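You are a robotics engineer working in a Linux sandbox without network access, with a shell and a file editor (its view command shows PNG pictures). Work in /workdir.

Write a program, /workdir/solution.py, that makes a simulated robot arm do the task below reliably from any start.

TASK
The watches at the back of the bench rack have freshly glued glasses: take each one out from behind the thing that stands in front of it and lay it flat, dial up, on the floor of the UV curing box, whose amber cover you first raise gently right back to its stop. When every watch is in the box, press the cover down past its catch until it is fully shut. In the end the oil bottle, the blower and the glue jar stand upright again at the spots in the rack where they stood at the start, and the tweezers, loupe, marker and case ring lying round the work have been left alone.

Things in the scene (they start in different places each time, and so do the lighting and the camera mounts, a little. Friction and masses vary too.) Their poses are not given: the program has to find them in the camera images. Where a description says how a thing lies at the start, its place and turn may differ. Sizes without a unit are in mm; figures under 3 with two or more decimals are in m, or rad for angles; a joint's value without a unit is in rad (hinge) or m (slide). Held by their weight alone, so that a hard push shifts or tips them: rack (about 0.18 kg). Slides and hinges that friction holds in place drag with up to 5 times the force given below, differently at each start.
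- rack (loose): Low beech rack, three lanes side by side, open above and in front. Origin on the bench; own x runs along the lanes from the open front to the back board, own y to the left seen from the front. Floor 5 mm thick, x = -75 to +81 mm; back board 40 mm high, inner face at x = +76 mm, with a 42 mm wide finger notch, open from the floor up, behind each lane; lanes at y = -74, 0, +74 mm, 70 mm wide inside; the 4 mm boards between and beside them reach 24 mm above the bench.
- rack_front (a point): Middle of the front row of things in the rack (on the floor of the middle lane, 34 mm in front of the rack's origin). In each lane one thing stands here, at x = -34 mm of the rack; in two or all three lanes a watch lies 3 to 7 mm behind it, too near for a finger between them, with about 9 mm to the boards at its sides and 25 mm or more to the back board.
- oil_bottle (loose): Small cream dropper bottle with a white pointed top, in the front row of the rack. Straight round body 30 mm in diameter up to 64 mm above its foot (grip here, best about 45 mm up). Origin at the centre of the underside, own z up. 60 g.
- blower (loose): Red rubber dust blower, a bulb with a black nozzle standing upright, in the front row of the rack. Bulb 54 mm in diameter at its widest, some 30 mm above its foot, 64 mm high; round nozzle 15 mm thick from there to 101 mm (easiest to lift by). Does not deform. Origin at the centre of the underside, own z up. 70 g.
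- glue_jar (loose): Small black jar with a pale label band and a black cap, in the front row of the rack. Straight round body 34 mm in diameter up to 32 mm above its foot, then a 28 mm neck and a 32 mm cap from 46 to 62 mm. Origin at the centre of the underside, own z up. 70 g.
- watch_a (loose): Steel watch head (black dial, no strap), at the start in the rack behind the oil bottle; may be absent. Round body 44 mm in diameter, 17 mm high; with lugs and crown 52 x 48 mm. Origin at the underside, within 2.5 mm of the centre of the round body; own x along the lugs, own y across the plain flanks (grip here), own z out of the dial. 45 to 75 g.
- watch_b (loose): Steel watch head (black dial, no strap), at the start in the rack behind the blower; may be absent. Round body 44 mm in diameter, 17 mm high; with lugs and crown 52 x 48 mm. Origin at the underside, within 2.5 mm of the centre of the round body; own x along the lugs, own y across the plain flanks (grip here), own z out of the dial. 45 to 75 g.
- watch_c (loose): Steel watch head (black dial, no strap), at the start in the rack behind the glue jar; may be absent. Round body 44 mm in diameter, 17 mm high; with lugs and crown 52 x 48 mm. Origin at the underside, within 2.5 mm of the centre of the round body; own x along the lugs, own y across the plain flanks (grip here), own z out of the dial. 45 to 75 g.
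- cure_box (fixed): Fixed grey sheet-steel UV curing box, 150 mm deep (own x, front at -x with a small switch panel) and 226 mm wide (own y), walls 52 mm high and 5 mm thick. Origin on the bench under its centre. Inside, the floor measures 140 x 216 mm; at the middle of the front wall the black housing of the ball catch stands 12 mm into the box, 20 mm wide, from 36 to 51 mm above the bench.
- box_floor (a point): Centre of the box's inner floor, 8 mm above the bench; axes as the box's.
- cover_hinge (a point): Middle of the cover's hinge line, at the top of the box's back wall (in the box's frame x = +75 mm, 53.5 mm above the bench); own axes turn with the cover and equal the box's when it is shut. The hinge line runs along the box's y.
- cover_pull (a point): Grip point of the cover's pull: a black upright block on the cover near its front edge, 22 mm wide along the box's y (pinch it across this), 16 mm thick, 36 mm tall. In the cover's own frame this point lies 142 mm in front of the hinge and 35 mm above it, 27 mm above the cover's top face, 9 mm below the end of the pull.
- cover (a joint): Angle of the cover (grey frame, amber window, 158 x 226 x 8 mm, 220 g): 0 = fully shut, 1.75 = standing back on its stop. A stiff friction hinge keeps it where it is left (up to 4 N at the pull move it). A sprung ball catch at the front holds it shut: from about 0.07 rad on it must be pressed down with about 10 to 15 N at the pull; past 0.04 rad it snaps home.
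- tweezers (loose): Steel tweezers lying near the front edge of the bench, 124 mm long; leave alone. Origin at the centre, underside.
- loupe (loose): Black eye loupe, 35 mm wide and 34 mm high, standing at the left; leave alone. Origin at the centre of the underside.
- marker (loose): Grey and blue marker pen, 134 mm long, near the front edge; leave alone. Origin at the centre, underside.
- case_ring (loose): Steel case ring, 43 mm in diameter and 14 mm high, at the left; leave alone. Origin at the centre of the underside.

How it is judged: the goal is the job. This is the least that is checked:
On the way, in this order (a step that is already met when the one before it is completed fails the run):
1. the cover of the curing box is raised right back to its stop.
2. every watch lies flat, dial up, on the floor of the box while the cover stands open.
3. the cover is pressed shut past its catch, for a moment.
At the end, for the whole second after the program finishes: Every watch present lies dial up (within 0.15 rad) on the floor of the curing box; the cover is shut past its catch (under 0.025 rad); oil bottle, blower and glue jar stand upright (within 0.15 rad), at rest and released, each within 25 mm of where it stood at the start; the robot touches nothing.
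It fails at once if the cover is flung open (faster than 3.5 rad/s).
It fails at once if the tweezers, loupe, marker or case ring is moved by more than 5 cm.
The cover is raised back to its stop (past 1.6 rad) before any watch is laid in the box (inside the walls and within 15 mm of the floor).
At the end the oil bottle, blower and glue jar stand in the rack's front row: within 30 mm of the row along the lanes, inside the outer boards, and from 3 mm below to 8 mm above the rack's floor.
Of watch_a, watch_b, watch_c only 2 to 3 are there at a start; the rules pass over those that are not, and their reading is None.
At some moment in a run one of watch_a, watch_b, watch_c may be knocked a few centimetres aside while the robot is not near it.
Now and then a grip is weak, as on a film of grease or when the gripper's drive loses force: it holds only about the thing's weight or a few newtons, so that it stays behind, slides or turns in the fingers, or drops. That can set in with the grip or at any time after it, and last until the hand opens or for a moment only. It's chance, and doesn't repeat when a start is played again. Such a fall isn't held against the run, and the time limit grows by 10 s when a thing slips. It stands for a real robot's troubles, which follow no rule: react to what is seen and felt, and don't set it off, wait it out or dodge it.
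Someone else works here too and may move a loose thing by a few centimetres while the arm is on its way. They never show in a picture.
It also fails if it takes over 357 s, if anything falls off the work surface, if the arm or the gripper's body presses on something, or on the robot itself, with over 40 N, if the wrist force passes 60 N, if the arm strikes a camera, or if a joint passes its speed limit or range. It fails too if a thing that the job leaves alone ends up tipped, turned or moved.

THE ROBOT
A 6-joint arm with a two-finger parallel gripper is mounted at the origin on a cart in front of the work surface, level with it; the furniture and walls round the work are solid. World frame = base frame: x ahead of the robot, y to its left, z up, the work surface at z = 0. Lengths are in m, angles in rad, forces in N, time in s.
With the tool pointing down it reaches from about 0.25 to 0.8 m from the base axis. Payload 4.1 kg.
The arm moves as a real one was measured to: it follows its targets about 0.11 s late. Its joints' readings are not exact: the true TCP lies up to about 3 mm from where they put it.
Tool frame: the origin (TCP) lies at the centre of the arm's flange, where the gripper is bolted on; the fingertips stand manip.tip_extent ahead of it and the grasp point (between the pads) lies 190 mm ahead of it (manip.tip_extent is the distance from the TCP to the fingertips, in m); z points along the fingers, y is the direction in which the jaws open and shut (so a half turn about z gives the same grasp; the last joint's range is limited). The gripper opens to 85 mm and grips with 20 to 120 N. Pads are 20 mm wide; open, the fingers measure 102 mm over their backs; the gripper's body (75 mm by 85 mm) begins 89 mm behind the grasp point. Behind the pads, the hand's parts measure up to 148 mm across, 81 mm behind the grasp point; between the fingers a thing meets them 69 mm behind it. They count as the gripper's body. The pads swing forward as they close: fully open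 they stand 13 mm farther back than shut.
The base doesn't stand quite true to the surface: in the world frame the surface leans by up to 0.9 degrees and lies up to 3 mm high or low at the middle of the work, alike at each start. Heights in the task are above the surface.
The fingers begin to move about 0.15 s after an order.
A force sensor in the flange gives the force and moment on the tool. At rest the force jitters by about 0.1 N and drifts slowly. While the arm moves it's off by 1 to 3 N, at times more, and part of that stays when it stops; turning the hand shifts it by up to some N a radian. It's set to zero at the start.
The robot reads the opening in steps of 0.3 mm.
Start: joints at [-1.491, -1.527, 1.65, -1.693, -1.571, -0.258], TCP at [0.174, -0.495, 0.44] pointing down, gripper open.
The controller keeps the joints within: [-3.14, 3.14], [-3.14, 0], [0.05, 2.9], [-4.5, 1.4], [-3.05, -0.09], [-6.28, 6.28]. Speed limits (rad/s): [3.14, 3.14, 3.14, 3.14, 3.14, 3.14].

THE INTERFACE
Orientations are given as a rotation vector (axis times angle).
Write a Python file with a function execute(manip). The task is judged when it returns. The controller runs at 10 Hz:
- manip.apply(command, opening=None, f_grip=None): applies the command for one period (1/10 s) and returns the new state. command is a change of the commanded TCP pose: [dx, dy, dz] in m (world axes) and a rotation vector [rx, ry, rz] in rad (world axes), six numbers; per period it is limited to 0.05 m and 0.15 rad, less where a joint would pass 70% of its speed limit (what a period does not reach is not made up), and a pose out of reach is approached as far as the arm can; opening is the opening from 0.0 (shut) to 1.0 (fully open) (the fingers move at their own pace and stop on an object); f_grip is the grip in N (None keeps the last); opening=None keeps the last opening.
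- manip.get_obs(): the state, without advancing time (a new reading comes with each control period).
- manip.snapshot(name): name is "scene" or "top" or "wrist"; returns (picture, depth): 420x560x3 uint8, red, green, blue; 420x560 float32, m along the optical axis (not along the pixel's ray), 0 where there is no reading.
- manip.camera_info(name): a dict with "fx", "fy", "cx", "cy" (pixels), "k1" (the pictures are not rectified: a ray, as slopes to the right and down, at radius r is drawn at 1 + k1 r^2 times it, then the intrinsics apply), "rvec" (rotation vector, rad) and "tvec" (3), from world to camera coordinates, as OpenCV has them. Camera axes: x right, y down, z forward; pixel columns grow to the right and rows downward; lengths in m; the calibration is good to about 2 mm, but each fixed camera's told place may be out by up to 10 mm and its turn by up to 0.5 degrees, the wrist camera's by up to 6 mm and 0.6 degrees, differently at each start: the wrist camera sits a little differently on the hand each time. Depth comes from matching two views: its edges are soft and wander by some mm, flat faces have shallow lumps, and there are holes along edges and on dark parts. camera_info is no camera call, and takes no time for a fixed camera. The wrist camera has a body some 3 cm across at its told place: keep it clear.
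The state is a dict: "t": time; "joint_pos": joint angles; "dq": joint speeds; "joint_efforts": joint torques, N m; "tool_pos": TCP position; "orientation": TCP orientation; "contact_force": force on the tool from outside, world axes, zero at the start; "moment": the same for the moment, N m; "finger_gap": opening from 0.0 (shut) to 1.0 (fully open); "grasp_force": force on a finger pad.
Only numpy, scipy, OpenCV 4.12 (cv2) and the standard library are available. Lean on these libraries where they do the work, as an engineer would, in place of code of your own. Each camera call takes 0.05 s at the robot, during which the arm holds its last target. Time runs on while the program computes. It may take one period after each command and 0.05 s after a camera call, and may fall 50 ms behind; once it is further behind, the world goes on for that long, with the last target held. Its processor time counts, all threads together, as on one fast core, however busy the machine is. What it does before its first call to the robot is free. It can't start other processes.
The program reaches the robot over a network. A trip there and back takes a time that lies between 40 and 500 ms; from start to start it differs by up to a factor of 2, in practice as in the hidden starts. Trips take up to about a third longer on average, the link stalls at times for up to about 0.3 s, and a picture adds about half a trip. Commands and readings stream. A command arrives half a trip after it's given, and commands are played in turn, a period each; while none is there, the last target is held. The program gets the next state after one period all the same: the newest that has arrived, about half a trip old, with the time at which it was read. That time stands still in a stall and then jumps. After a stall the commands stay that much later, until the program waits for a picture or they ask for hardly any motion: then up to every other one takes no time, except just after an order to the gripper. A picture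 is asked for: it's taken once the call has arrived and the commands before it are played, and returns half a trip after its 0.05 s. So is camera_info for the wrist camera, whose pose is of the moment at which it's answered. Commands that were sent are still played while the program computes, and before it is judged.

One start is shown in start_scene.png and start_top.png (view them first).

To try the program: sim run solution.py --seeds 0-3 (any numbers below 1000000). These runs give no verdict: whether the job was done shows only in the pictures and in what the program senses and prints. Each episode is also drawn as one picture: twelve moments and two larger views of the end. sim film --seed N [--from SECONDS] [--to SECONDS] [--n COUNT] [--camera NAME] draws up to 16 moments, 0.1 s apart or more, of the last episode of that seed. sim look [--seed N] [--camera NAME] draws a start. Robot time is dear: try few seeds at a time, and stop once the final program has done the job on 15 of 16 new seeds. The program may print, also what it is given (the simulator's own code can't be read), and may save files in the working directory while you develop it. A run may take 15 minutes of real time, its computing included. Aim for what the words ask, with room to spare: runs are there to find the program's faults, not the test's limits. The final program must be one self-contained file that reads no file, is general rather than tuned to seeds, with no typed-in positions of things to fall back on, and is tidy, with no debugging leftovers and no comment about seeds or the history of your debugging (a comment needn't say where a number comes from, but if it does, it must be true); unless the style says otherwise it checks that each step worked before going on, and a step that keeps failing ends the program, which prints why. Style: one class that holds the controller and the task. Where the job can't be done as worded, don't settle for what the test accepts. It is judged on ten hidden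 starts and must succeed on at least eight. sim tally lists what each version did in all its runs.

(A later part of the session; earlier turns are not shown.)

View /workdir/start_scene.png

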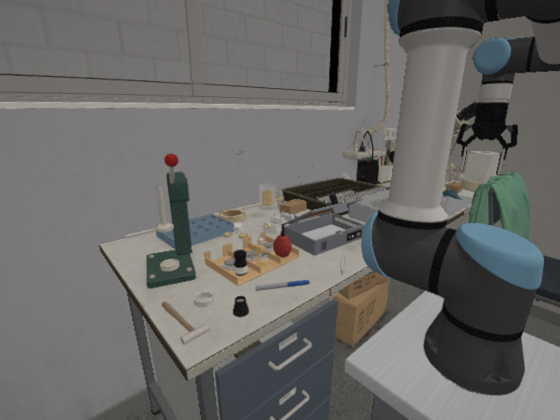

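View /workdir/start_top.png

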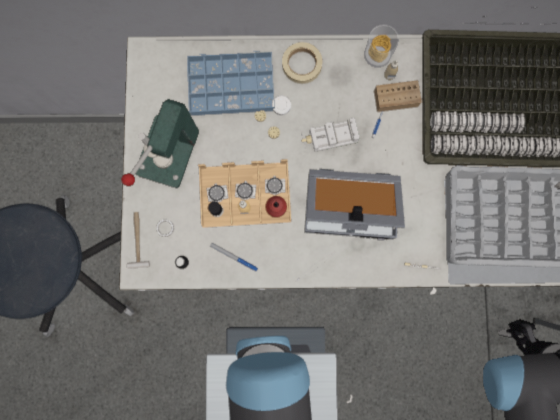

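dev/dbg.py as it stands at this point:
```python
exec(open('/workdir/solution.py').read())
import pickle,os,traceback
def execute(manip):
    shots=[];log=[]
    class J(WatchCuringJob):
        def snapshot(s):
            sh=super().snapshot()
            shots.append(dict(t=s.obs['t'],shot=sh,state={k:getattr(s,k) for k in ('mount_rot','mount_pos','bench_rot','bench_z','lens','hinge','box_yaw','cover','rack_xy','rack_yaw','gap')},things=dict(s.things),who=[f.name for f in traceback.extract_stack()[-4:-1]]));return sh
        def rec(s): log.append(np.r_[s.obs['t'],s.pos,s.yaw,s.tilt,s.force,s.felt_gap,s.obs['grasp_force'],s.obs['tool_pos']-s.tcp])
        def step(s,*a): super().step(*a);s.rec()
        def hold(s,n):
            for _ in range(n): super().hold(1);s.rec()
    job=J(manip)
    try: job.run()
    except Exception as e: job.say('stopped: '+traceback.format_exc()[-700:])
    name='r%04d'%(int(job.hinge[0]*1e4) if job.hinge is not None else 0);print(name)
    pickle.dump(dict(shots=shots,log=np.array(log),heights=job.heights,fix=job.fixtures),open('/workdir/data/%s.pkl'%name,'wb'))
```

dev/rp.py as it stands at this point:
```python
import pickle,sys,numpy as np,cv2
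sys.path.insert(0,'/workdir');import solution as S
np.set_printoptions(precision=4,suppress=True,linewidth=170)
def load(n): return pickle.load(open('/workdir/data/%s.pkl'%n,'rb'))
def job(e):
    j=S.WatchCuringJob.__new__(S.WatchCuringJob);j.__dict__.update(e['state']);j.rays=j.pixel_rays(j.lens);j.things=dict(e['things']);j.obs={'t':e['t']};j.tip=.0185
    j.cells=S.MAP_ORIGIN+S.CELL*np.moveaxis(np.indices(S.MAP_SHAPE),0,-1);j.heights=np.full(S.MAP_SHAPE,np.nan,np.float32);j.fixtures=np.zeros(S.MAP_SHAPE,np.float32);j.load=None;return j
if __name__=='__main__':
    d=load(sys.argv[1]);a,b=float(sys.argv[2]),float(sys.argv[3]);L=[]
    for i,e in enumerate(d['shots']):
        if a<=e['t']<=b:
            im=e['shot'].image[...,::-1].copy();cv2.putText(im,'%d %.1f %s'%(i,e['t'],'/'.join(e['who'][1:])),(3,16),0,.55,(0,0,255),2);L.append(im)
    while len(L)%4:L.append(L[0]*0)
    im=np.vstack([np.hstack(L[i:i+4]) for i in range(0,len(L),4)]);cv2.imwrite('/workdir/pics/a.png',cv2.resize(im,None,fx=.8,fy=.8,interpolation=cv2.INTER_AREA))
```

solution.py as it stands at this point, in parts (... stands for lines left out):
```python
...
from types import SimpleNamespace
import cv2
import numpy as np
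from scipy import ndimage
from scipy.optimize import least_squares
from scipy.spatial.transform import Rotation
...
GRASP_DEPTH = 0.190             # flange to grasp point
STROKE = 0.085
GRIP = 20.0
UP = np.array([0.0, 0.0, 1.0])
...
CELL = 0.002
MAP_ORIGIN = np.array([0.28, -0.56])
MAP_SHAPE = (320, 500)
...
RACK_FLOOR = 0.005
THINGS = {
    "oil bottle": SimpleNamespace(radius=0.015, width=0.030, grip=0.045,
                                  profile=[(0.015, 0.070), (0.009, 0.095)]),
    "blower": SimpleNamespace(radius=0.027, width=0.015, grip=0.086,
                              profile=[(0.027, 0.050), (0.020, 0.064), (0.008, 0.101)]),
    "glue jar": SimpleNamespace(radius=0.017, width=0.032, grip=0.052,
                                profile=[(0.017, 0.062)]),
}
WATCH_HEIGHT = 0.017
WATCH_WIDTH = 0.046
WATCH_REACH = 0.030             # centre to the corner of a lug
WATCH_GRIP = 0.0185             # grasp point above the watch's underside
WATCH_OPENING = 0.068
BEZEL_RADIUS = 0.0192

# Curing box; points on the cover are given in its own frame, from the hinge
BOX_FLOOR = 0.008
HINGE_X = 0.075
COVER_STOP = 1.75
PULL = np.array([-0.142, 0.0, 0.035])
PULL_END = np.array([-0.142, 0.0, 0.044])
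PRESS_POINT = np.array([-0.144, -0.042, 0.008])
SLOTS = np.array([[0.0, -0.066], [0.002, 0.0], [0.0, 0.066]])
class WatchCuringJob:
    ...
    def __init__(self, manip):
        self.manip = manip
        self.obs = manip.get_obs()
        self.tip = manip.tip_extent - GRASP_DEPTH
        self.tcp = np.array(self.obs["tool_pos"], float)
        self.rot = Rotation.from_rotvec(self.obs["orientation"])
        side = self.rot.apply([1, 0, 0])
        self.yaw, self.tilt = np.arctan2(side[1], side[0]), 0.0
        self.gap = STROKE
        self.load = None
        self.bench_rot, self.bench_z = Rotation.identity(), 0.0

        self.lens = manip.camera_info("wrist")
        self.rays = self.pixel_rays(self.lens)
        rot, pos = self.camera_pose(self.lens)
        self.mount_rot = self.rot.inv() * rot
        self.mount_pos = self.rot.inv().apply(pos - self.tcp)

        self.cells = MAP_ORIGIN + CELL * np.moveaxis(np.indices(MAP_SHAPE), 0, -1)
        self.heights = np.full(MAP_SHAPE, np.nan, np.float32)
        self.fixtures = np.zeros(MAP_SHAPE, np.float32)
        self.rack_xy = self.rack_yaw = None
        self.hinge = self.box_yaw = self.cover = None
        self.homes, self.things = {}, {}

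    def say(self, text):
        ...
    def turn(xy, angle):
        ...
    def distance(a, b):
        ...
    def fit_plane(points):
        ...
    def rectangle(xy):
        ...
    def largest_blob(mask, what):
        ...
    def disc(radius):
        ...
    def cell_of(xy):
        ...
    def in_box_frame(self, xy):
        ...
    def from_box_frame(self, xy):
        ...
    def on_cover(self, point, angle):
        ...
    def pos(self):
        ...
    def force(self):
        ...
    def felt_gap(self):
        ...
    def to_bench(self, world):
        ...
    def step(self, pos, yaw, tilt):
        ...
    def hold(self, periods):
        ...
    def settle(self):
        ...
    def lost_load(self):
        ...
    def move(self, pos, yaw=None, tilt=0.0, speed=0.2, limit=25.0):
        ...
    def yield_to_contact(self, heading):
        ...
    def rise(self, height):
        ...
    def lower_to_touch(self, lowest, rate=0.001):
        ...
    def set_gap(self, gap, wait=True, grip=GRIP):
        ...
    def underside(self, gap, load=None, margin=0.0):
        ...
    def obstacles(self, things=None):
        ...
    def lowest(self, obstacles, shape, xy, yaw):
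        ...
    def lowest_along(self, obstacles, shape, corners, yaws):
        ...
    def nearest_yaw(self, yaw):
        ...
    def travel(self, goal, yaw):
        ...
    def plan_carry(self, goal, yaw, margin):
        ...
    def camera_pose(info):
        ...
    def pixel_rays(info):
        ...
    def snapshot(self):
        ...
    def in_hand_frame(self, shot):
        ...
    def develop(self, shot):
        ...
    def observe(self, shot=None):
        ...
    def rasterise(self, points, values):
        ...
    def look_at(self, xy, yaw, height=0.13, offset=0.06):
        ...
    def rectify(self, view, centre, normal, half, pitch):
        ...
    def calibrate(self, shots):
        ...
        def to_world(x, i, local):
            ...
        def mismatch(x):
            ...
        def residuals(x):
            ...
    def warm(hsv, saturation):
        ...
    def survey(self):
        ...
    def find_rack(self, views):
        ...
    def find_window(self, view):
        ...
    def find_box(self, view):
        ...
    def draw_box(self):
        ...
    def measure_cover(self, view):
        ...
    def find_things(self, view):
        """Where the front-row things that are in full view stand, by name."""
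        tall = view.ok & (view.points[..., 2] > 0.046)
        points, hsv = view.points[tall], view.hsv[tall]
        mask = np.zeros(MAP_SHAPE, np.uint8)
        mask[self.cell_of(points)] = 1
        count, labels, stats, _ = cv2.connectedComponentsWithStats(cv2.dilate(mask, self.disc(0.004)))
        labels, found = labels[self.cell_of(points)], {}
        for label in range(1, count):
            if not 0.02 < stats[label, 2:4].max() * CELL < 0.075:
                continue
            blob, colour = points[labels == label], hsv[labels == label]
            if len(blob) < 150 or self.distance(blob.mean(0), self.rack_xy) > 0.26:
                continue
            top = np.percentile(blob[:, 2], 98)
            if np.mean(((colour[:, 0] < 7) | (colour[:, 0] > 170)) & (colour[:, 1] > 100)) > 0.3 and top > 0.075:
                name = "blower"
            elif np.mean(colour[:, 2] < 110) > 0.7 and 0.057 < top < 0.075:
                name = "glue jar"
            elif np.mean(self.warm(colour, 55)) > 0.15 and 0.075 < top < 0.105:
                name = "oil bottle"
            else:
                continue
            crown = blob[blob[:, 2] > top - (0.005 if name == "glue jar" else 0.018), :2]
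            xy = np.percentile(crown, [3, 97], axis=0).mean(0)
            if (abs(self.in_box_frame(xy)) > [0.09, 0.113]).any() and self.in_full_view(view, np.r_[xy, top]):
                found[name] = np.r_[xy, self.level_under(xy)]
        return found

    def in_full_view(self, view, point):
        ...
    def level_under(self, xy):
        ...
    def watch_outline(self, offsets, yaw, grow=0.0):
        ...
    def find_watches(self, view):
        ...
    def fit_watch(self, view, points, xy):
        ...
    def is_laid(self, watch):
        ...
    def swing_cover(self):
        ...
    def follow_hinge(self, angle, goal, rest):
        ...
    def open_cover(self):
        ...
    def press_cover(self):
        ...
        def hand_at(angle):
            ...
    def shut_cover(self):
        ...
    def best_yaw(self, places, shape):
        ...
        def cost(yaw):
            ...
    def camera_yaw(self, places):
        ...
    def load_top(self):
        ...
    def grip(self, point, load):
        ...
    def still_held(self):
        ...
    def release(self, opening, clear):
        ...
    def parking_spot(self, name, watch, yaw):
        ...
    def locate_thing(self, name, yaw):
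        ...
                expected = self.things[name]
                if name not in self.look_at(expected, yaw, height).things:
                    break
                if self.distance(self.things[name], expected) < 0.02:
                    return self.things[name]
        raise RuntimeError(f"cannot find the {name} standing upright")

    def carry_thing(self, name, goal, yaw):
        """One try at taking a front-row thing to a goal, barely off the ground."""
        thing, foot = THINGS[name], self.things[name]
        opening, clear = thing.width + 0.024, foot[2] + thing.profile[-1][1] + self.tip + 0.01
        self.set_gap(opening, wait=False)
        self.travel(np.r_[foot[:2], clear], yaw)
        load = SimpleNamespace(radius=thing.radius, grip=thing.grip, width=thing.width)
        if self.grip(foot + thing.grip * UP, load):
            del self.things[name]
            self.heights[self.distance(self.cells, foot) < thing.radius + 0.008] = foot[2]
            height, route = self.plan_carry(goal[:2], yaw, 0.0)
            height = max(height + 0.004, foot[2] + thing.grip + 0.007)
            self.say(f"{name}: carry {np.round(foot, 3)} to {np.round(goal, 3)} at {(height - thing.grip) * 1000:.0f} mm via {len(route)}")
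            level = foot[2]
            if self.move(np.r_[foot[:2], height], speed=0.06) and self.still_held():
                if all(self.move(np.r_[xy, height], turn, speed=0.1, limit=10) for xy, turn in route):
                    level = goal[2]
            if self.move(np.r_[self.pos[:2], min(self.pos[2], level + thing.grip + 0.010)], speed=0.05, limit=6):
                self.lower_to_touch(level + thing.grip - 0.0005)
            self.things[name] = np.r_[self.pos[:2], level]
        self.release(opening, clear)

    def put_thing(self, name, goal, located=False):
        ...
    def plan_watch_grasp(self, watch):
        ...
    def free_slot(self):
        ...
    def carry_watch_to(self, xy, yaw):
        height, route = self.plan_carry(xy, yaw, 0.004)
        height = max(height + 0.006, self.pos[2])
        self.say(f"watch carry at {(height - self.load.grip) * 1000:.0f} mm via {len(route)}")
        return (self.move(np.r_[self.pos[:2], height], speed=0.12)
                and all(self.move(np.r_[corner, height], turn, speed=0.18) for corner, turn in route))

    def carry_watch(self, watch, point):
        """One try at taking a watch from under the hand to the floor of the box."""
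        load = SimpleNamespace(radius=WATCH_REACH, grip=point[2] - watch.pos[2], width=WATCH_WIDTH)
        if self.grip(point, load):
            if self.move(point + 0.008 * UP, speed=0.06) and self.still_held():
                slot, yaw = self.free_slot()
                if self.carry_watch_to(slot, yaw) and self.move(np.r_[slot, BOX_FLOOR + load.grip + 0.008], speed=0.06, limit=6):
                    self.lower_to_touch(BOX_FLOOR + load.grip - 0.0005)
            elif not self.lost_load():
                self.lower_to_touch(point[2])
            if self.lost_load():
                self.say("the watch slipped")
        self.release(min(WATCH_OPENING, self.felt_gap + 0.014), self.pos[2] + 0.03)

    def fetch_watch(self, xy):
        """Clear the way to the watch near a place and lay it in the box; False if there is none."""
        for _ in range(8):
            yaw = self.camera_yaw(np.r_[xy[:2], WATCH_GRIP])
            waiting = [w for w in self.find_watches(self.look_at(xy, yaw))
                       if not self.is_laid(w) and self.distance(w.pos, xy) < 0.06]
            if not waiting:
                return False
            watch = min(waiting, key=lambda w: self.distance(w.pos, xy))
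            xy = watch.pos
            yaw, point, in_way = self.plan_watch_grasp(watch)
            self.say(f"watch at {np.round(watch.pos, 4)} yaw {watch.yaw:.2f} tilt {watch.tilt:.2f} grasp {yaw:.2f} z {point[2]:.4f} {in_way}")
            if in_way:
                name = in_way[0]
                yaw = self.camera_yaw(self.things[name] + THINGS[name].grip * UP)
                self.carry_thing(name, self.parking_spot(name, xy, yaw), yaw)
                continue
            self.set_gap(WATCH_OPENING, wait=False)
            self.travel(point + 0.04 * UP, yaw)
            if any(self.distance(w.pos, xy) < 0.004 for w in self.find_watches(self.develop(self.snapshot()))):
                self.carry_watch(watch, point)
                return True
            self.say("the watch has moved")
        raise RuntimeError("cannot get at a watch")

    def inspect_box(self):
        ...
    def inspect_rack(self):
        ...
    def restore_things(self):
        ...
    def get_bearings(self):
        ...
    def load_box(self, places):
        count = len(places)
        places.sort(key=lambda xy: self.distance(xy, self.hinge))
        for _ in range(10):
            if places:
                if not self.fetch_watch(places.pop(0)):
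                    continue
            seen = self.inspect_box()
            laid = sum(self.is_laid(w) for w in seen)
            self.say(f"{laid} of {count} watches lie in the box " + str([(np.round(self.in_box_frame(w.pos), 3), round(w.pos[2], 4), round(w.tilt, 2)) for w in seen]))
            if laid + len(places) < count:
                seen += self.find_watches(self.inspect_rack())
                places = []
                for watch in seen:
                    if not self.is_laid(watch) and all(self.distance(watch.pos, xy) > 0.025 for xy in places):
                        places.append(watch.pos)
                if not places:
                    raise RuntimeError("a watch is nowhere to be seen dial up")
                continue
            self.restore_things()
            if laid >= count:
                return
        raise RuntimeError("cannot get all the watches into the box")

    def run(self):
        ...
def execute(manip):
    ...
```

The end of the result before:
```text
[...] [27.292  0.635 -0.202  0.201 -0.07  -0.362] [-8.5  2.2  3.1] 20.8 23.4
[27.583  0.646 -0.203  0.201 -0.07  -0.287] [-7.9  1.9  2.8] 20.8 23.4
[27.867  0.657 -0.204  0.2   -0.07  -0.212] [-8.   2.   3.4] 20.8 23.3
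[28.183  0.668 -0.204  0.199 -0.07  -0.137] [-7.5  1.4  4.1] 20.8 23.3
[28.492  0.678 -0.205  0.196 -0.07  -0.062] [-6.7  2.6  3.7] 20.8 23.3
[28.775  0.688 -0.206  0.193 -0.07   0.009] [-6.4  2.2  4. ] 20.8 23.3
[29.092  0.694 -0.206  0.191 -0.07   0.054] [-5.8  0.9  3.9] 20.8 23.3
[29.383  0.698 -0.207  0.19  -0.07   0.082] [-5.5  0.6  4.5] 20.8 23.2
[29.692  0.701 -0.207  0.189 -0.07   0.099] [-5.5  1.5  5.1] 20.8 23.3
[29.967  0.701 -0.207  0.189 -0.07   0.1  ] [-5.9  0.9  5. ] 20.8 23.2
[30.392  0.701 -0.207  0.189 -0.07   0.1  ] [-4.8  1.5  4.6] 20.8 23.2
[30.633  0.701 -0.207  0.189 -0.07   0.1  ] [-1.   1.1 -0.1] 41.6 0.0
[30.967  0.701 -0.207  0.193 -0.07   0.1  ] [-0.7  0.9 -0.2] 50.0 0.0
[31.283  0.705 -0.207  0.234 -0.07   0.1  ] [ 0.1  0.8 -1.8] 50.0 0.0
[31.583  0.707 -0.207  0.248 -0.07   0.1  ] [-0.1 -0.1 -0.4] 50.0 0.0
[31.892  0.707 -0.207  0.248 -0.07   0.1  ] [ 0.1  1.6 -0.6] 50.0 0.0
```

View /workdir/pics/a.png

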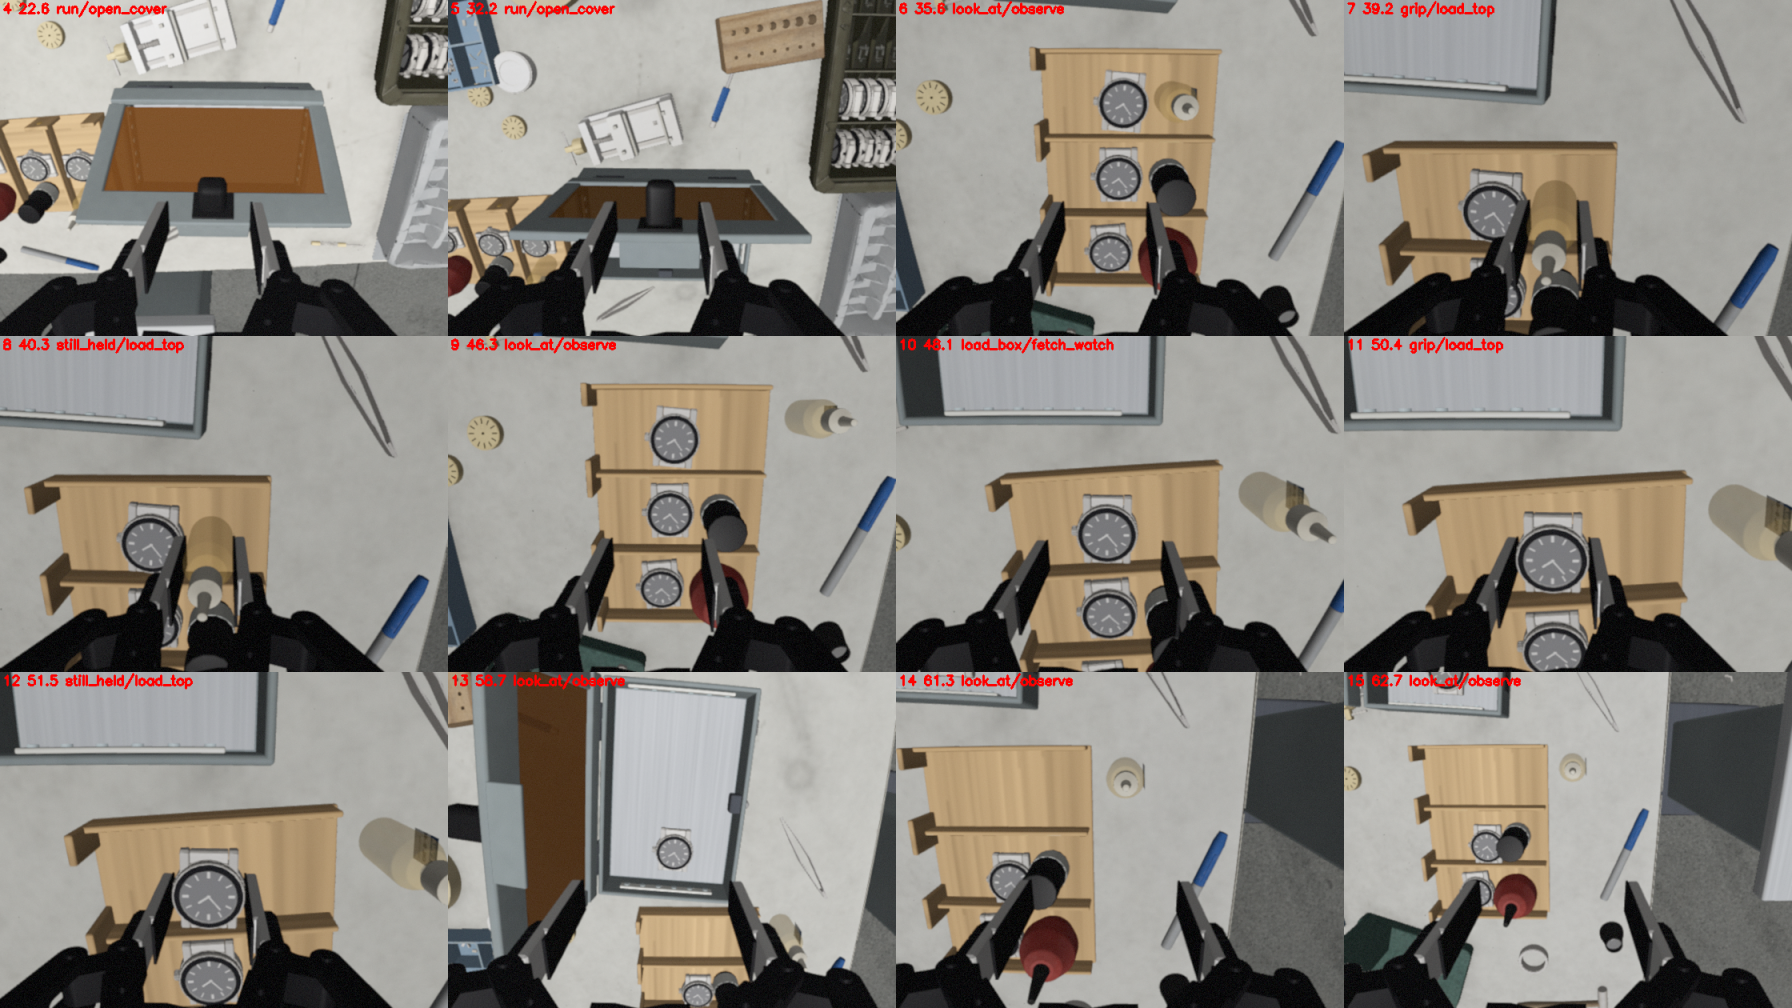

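```bash
cd /workdir; python3 - <<'E'
s=open('solution.py').read()
def rep(a,b):
    global s
    assert s.count(a)==1,a
    s=s.replace(a,b)
rep("np.mean(self.warm(colour, 55)) > 0.15 and 0.075 < top < 0.105","np.mean(colour[:, 2] > 110) > 0.4 and 0.075 < top < 0.105")
rep("""        if self.grip(foot + thing.grip * UP, load):
""","""        if self.stands_below(foot) and self.grip(foot + thing.grip * UP, load):
""")
rep("""    def carry_thing(self, name, goal, yaw):
""","""    def stands_below(self, foot):
        \"\"\"Whether the front-row thing is still under the hovering hand.\"\"\"
        view = self.develop(self.snapshot())
        points = view.points[view.ok & (view.points[..., 2] > foot[2] + 0.055)]
        points = points[self.distance(points, foot) < 0.04]
        if len(points) > 20 and self.distance(np.median(points, axis=0), foot) < 0.011:
            return True
        self.say("the thing has moved")
        return False

    def carry_thing(self, name, goal, yaw):
""")
a=s.index("    def carry_watch(self");b=s.index("    def fetch_watch")
s=s[:a]+'''    def lay_watch(self):
        """Take the held watch to the box, look for a free place there and lower it to the floor."""
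        slot, yaw = self.free_slot()
        if self.laid:
            if not self.carry_watch_to(slot - self.turn([0.06, 0], yaw), yaw):
                return
            self.observe()
            slot, yaw = self.free_slot()
        floor = BOX_FLOOR + self.load.grip
        if self.carry_watch_to(slot, yaw) and self.move(np.r_[slot, floor + 0.011], speed=0.06, limit=6):
            self.lower_to_touch(floor - 0.0005)

    def carry_watch(self, watch, point):
        """One try at taking a watch from under the hand to the floor of the box."""
        load = SimpleNamespace(radius=WATCH_REACH, grip=point[2] - watch.pos[2], width=WATCH_WIDTH)
        if self.grip(point, load):
            if self.move(point + 0.008 * UP, speed=0.06) and self.still_held():
                self.lay_watch()
            elif not self.lost_load():
                self.lower_to_touch(point[2])
            if self.lost_load():
                self.say("the watch slipped")
        self.release(min(WATCH_OPENING, self.felt_gap + 0.014), self.pos[2] + 0.03)

'''+s[b:]
rep("self.homes, self.things = {}, {}\n","self.homes, self.things = {}, {}\n        self.laid = 0\n")
rep("            laid = sum(self.is_laid(w) for w in seen)\n","            laid = self.laid = sum(self.is_laid(w) for w in seen)\n")
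rep("WATCH_WIDTH = 0.046","WATCH_WIDTH = 0.044")
open('solution.py','w').write(s)
E
time sim run dev/dbg.py --seeds 5-8
```

```text
seed 5: stopped at 157.99 s: the force at the wrist passed 60 N (157.99 s, 2.68 s of it while the program computed)
  peaks (forces smoothed over 0.04 s; joint_speed as a share of its limit): {'wrist_N': 60.29, 'joint_speed': 0.55}; upsets: ['watch_b knocked at 58.0 s']
  printed:
    [  9.3 s] wrist camera corrected by [-3.8 -1.5 -3.5] mm on 79 features
    [ 13.0 s] 2 watches in the rack, cover at 0.61 rad
    [ 13.0 s] hinge [0.5814 0.1145 0.0548] yaw -0.052 rack [ 0.561 -0.161] 0.265
    [ 31.0 s] cover stands open at 1.75 rad
    [ 34.1 s] watch at [ 0.5648 -0.1556  0.0057] yaw 1.70 tilt 0.02 grasp -1.44 z 0.0242 ['oil bottle']
    [ 38.4 s] oil bottle: carry [ 0.526 -0.17   0.005] to [ 0.454 -0.188  0.   ] at 14 mm via 1
    [ 39.5 s] slid 0.3 gap 28.6 grip 20.9
    [ 45.4 s] watch at [ 0.5644 -0.1554  0.0057] yaw 1.70 tilt 0.01 grasp -1.44 z 0.0242 []
    [ 50.6 s] slid 8.0 gap 43.8 grip 3.0
    [ 56.1 s] 0 of 2 watches lie in the box []
    [ 60.0 s] watch at [ 0.5648 -0.1554  0.0057] yaw 1.70 tilt 0.01 grasp -1.44 z 0.0242 []
    [ 65.2 s] slid 7.8 gap 43.8 grip 3.1
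    [ 70.7 s] 0 of 2 watches lie in the box []
    [ 74.6 s] watch at [ 0.5653 -0.1555  0.0057] yaw 1.70 tilt 0.01 grasp -1.44 z 0.0242 []
    [ 79.8 s] slid 0.1 gap 42.5 grip 20.4
    [ 79.8 s] watch carry at 73 mm via 2
    [ 89.2 s] 1 of 2 watches lie in the box [(array([-0.005,  0.067]), np.float64(0.0088), np.float64(0.02))]
    [ 96.1 s] oil bottle: carry [ 0.455 -0.189  0.   ] to [ 0.526 -0.167  0.005] at 11 mm via 1
    [ 97.2 s] slid 0.2 gap 28.9 grip 20.7
    [102.1 s] oil bottle stands 0 mm from its goal
    [103.5 s] watch at [ 0.6004 -0.2359  0.0057] yaw 1.85 tilt 0.01 grasp -1.29 z 0.0242 ['blower']
    [107.7 s] blower: carry [ 0.544 -0.242  0.005] to [ 0.466 -0.272  0.   ] at 12 mm via 1
    [109.0 s] slid -0.2 gap 13.4 grip 21.3
    [114.9 s] watch at [ 0.6005 -0.2356  0.0057] yaw 1.85 tilt 0.00 grasp -1.29 z 0.0242 []
    [120.1 s] slid 0.2 gap 42.5 grip 20.4
    [120.1 s] watch carry at 106 mm via 2
    [124.5 s] watch carry at 106 mm via 1
    [132.2 s] 2 of 2 watches lie in the box [(array([-0.005, -0.065]), np.float64(0.0084), np.float64(0.01)), (array([-0.005,  0.067]), np.float64(0.0087), np.float64(0.02))]
    [138.8 s] blower: carry [ 0.467 -0.273  0.   ] to [ 0.543 -0.239  0.005] at 11 mm via 1
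    [140.0 s] slid -1.0 gap 13.4 grip 21.3
    [144.7 s] blower stands 0 mm from its goal
seed 6: ran (103.68 s, 2.94 s of it while the program computed)
  peaks (forces smoothed over 0.04 s; joint_speed as a share of its limit): {'wrist_N': 16.58, 'joint_speed': 0.58}; upsets: ['watch_a knocked at 20.4 s']
  printed:
    [  8.9 s] wrist camera corrected by [ 0.4 -1.8  3.8] mm on 65 features
    [ 11.9 s] 3 watches in the rack, cover at 0.46 rad
    [ 11.9 s] hinge [0.6517 0.0134 0.0534] yaw 0.069 rack [ 0.525 -0.266] -0.087
    [ 31.5 s] cover stands open at 1.75 rad
    [ 34.8 s] watch at [ 0.5518 -0.1906  0.0055] yaw 1.60 tilt 0.01 grasp 1.60 z 0.0240 ['blower']
    [ 39.0 s] blower: carry [ 0.497 -0.187  0.005] to [ 0.412 -0.188  0.   ] at 13 mm via 1
    [ 40.1 s] slid -0.3 gap 13.4 grip 21.3
    [ 45.9 s] watch at [ 0.5518 -0.1909  0.0055] yaw 1.60 tilt 0.01 grasp 1.60 z 0.0240 []
    [ 51.5 s] slid 0.0 gap 42.5 grip 20.4
    [ 51.5 s] watch carry at 59 mm via 1
    [ 60.0 s] 1 of 3 watches lie in the box [(array([-0.065, -0.264]), np.float64(0.0052), np.float64(0.02)), (array([-0.005,  0.066]), np.float64(0.0089), np.float64(0.02))]
    [ 65.9 s] blower: carry [ 0.411 -0.188  0.   ] to [ 0.498 -0.188  0.005] at 11 mm via 1
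    [ 67.1 s] slid -0.2 gap 13.4 grip 21.0
    [ 72.0 s] blower stands 1 mm from its goal
    [ 73.3 s] watch at [ 0.5308 -0.2611  0.0055] yaw 1.45 tilt 0.01 grasp 1.45 z 0.0240 ['glue jar']
    [ 75.2 s] the thing has moved
    [ 77.1 s] watch at [ 0.531  -0.2613  0.0055] yaw 1.45 tilt 0.01 grasp 1.45 z 0.0240 ['glue jar']
    [ 79.0 s] the thing has moved
    [ 80.9 s] watch at [ 0.5308 -0.2611  0.0055] yaw 1.40 tilt 0.01 grasp 1.40 z 0.0240 ['glue jar']
    [ 82.8 s] the thing has moved
    [ 84.6 s] watch at [ 0.531  -0.2613  0.0054] yaw 1.45 tilt 0.01 grasp 1.45 z 0.0239 ['glue jar']
    [ 86.6 s] the thing has moved
    [ 88.4 s] watch at [ 0.5308 -0.2613  0.0055] yaw 1.45 tilt 0.00 grasp 1.45 z 0.0240 ['glue jar']
    [ 90.4 s] the thing has moved
    [ 92.3 s] watch at [ 0.5308 -0.2613  0.0056] yaw 1.45 tilt 0.01 grasp 1.45 z 0.0241 ['glue jar']
    [ 94.3 s] the thing has moved
    [ 96.2 s] watch at [ 0.531  -0.2611  0.0055] yaw 1.45 tilt 0.00 grasp 1.45 z 0.0240 ['glue jar']
    [ 98.0 s] the thing has moved
    [100.0 s] watch at [ 0.531  -0.2608  0.0055] yaw 1.45 tilt 0.01 grasp 1.45 z 0.0240 ['glue jar']
    [102.0 s] the thing has moved
    [102.2 s] stopped: Traceback (most recent call last):
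      File "/workdir/dev/dbg.py", line 14, in execute
        try: job.run()
             ~~~~~~~^^
      File "<string>", line 1005, in run
      File "<string>", line 983, in load_box
      File "<string>", line 922, in fetch_watch
    RuntimeError: cannot get at a watch
    
    r6516
seed 7: ran (104.89 s, 2.71 s of it while the program computed)
  peaks (forces smoothed over 0.04 s; joint_speed as a share of its limit): {'wrist_N': 25.25, 'joint_speed': 0.52}; upsets: ['watch_b knocked at 31.2 s']
  printed:
    [  9.6 s] wrist camera corrected by [1.1 1.4 0.1] mm on 70 features
    [ 13.2 s] 3 watches in the rack, cover at 0.42 rad
    [ 13.2 s] hinge [ 0.5911 -0.291   0.0544] yaw -0.046 rack [0.512 0.015] 0.161
    [ 32.3 s] cover stands open at 1.75 rad
    [ 35.5 s] watch at [ 0.5262 -0.0517  0.0057] yaw 1.80 tilt 0.01 grasp -1.34 z 0.0242 ['oil bottle']
    [ 39.8 s] oil bottle: carry [ 0.487 -0.064  0.005] to [ 0.418 -0.092  0.   ] at 14 mm via 1
    [ 41.0 s] slid 0.1 gap 28.6 grip 20.7
    [ 46.9 s] watch at [ 0.5264 -0.0518  0.0057] yaw 1.75 tilt 0.01 grasp -1.39 z 0.0242 []
    [ 52.1 s] slid 0.0 gap 42.5 grip 20.4
    [ 52.1 s] watch carry at 59 mm via 1
    [ 60.8 s] 1 of 3 watches lie in the box [(array([-0.005, -0.066]), np.float64(0.0088), np.float64(0.01))]
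    [ 67.4 s] oil bottle: carry [ 0.419 -0.093  0.   ] to [ 0.486 -0.064  0.005] at 10 mm via 1
    [ 68.5 s] slid 0.2 gap 28.6 grip 20.8
    [ 73.2 s] oil bottle stands 1 mm from its goal
    [ 74.6 s] watch at [0.5223 0.0152 0.0056] yaw 1.50 tilt 0.01 grasp -1.64 z 0.0241 ['glue jar']
    [ 76.5 s] the thing has moved
    [ 78.4 s] watch at [0.5226 0.0152 0.0057] yaw 1.55 tilt 0.00 grasp -1.59 z 0.0242 ['glue jar']
    [ 80.3 s] the thing has moved
    [ 82.2 s] watch at [0.5223 0.0154 0.0057] yaw 1.55 tilt 0.01 grasp -1.59 z 0.0242 ['glue jar']
    [ 84.1 s] the thing has moved
    [ 86.0 s] watch at [0.5224 0.0153 0.0057] yaw 1.50 tilt 0.01 grasp -1.64 z 0.0242 ['glue jar']
    [ 87.8 s] the thing has moved
    [ 89.7 s] watch at [0.5224 0.0151 0.0057] yaw 1.50 tilt 0.01 grasp -1.64 z 0.0242 ['glue jar']
    [ 91.7 s] the thing has moved
    [ 93.5 s] watch at [0.5224 0.0154 0.0057] yaw 1.55 tilt 0.01 grasp -1.59 z 0.0242 ['glue jar']
    [ 95.5 s] the thing has moved
    [ 97.4 s] watch at [0.5226 0.0155 0.0057] yaw 1.55 tilt 0.01 grasp -1.59 z 0.0242 ['glue jar']
    [ 99.3 s] the thing has moved
    [101.2 s] watch at [0.5223 0.0153 0.0057] yaw 1.55 tilt 0.01 grasp -1.59 z 0.0242 ['glue jar']
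    [103.2 s] the thing has moved
    [103.4 s] stopped: Traceback (most recent call last):
      File "/workdir/dev/dbg.py", line 14, in execute
        try: job.run()
             ~~~~~~~^^
      File "<string>", line 1005, in run
      File "<string>", line 983, in load_box
      File "<string>", line 922, in fetch_watch
    RuntimeError: cannot get at a watch
    
    r5910
seed 8: ran (106.17 s, 2.63 s of it while the program computed)
  peaks (forces smoothed over 0.04 s; joint_speed as a share of its limit): {'wrist_N': 20.34, 'joint_speed': 0.6}; upsets: ['watch_c knocked at 16.1 s']
  printed:
    [  8.4 s] wrist camera corrected by [1.9 1.8 0.2] mm on 65 features
    [ 11.6 s] 2 watches in the rack, cover at 0.73 rad
    [ 11.6 s] hinge [0.6346 0.0951 0.0555] yaw -0.050 rack [ 0.516 -0.287] 0.178
    [ 28.8 s] cover stands open at 1.75 rad
    [ 31.9 s] watch at [ 0.5052 -0.2117  0.0056] yaw 1.70 tilt 0.00 grasp -1.44 z 0.0241 ['oil bottle']
    [ 35.9 s] oil bottle: carry [ 0.465 -0.219  0.005] to [ 0.394 -0.242  0.   ] at 15 mm via 1
    [ 37.1 s] slid 0.3 gap 28.6 grip 20.7
    [ 42.8 s] watch at [ 0.5053 -0.2119  0.0056] yaw 1.70 tilt 0.01 grasp -1.44 z 0.0241 []
    [ 47.3 s] slid -0.0 gap 42.5 grip 20.4
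    [ 47.3 s] watch carry at 62 mm via 2
    [ 56.9 s] 1 of 2 watches lie in the box [(array([-0.005,  0.066]), np.float64(0.0088), np.float64(0.01))]
    [ 63.6 s] oil bottle: carry [ 0.395 -0.242  0.   ] to [ 0.465 -0.219  0.005] at 10 mm via 1
    [ 64.7 s] slid -0.3 gap 28.6 grip 20.7
    [ 69.3 s] oil bottle stands 1 mm from its goal
    [ 71.5 s] watch at [ 0.5361 -0.3451  0.0057] yaw 1.90 tilt 0.00 grasp -1.24 z 0.0242 ['glue jar']
    [ 73.7 s] the thing has moved
    [ 75.9 s] watch at [ 0.5358 -0.3451  0.0056] yaw 1.90 tilt 0.00 grasp -1.24 z 0.0241 ['glue jar']
    [ 78.1 s] the thing has moved
    [ 80.3 s] watch at [ 0.5359 -0.3451  0.0057] yaw 1.90 tilt 0.01 grasp -1.24 z 0.0242 ['glue jar']
    [ 82.5 s] the thing has moved
    [ 84.7 s] watch at [ 0.536  -0.3449  0.0057] yaw 1.90 tilt 0.00 grasp -1.24 z 0.0242 ['glue jar']
    [ 86.9 s] the thing has moved
    [ 89.1 s] watch at [ 0.5364 -0.3453  0.0057] yaw 1.90 tilt 0.01 grasp -1.24 z 0.0242 ['glue jar']
    [ 91.3 s] the thing has moved
    [ 93.5 s] watch at [ 0.536  -0.345   0.0057] yaw 1.90 tilt 0.01 grasp -1.24 z 0.0242 ['glue jar']
    [ 95.7 s] the thing has moved
    [ 97.9 s] watch at [ 0.5361 -0.3451  0.0057] yaw 1.90 tilt 0.01 grasp -1.24 z 0.0242 ['glue jar']
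    [100.1 s] the thing has moved
    [102.3 s] watch at [ 0.5359 -0.3451  0.0057] yaw 1.85 tilt 0.00 grasp -1.29 z 0.0242 ['glue jar']
    [104.5 s] the thing has moved
    [104.7 s] stopped: Traceback (most recent call last):
      File "/workdir/dev/dbg.py", line 14, in execute
        try: job.run()
             ~~~~~~~^^
      File "<string>", line 1005, in run
      File "<string>", line 983, in load_box
      File "<string>", line 922, in fetch_watch
    RuntimeError: cannot get at a watch
    
    r6345
seed 5 drawn, picture: /workdir/pics/film_12_5.png
seed 6 drawn, picture: /workdir/pics/film_12_6.png
seed 7 drawn, picture: /workdir/pics/film_12_7.png
seed 8 drawn, picture: /workdir/pics/film_12_8.png
4 run

real	6m57.531s
user	0m0.053s
sys	0m0.024s
```

```bash
cd /workdir; python3 dev/rp.py r5910 30 77; python3 - <<'E'
import sys;sys.path.insert(0,'dev')
from rp import *
for n in ('r5910','r6345','r6516'):
  d=load(n);seen=set()
  for e in d['shots']:
    if e['who'][-1]=='stands_below':
        j=job(e);v=j.develop(e['shot']);g=j.to_bench(e['shot'].tcp+e['shot'].rot.apply([0,0,.19]))
        name=min(j.things,key=lambda k:j.distance(j.things[k],g));f=j.things[name]
        if name in seen:continue
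        seen.add(name);p=v.points[v.ok&(v.points[...,2]>f[2]+.055)];p=p[j.distance(p,f)<.04]
        print(n,name,g,len(p),np.median(p,0)-f if len(p) else 0, (e['shot'].depth[215:250,240:270]>0).mean())
E
sim film --seed 5 --from 146 --to 158 --n 12 --camera scene
```

View /workdir/pics/a.png

View /workdir/pics/film_12_5.png

```text
r5910 oil bottle [ 0.487  -0.0638  0.1285] 925 [-0.0004 -0.005   0.0738] 0.9876190476190476
r5910 glue jar [0.478  0.0096 0.0955] 0 0 0.9057142857142857
r6345 oil bottle [ 0.465  -0.2191  0.1285] 948 [-0.0001 -0.0046  0.0755] 0.9933333333333333
r6345 glue jar [ 0.4912 -0.368   0.0955] 2 [ 0.0056 -0.0145  0.0553] 0.9171428571428571
r6516 blower [ 0.4974 -0.1868  0.1346] 2365 [0.0002 0.0042 0.061 ] 0.9676190476190476
r6516 glue jar [ 0.4875 -0.2593  0.0955] 0 0 0.9419047619047619
picture: /workdir/pics/part_0_5.png
```

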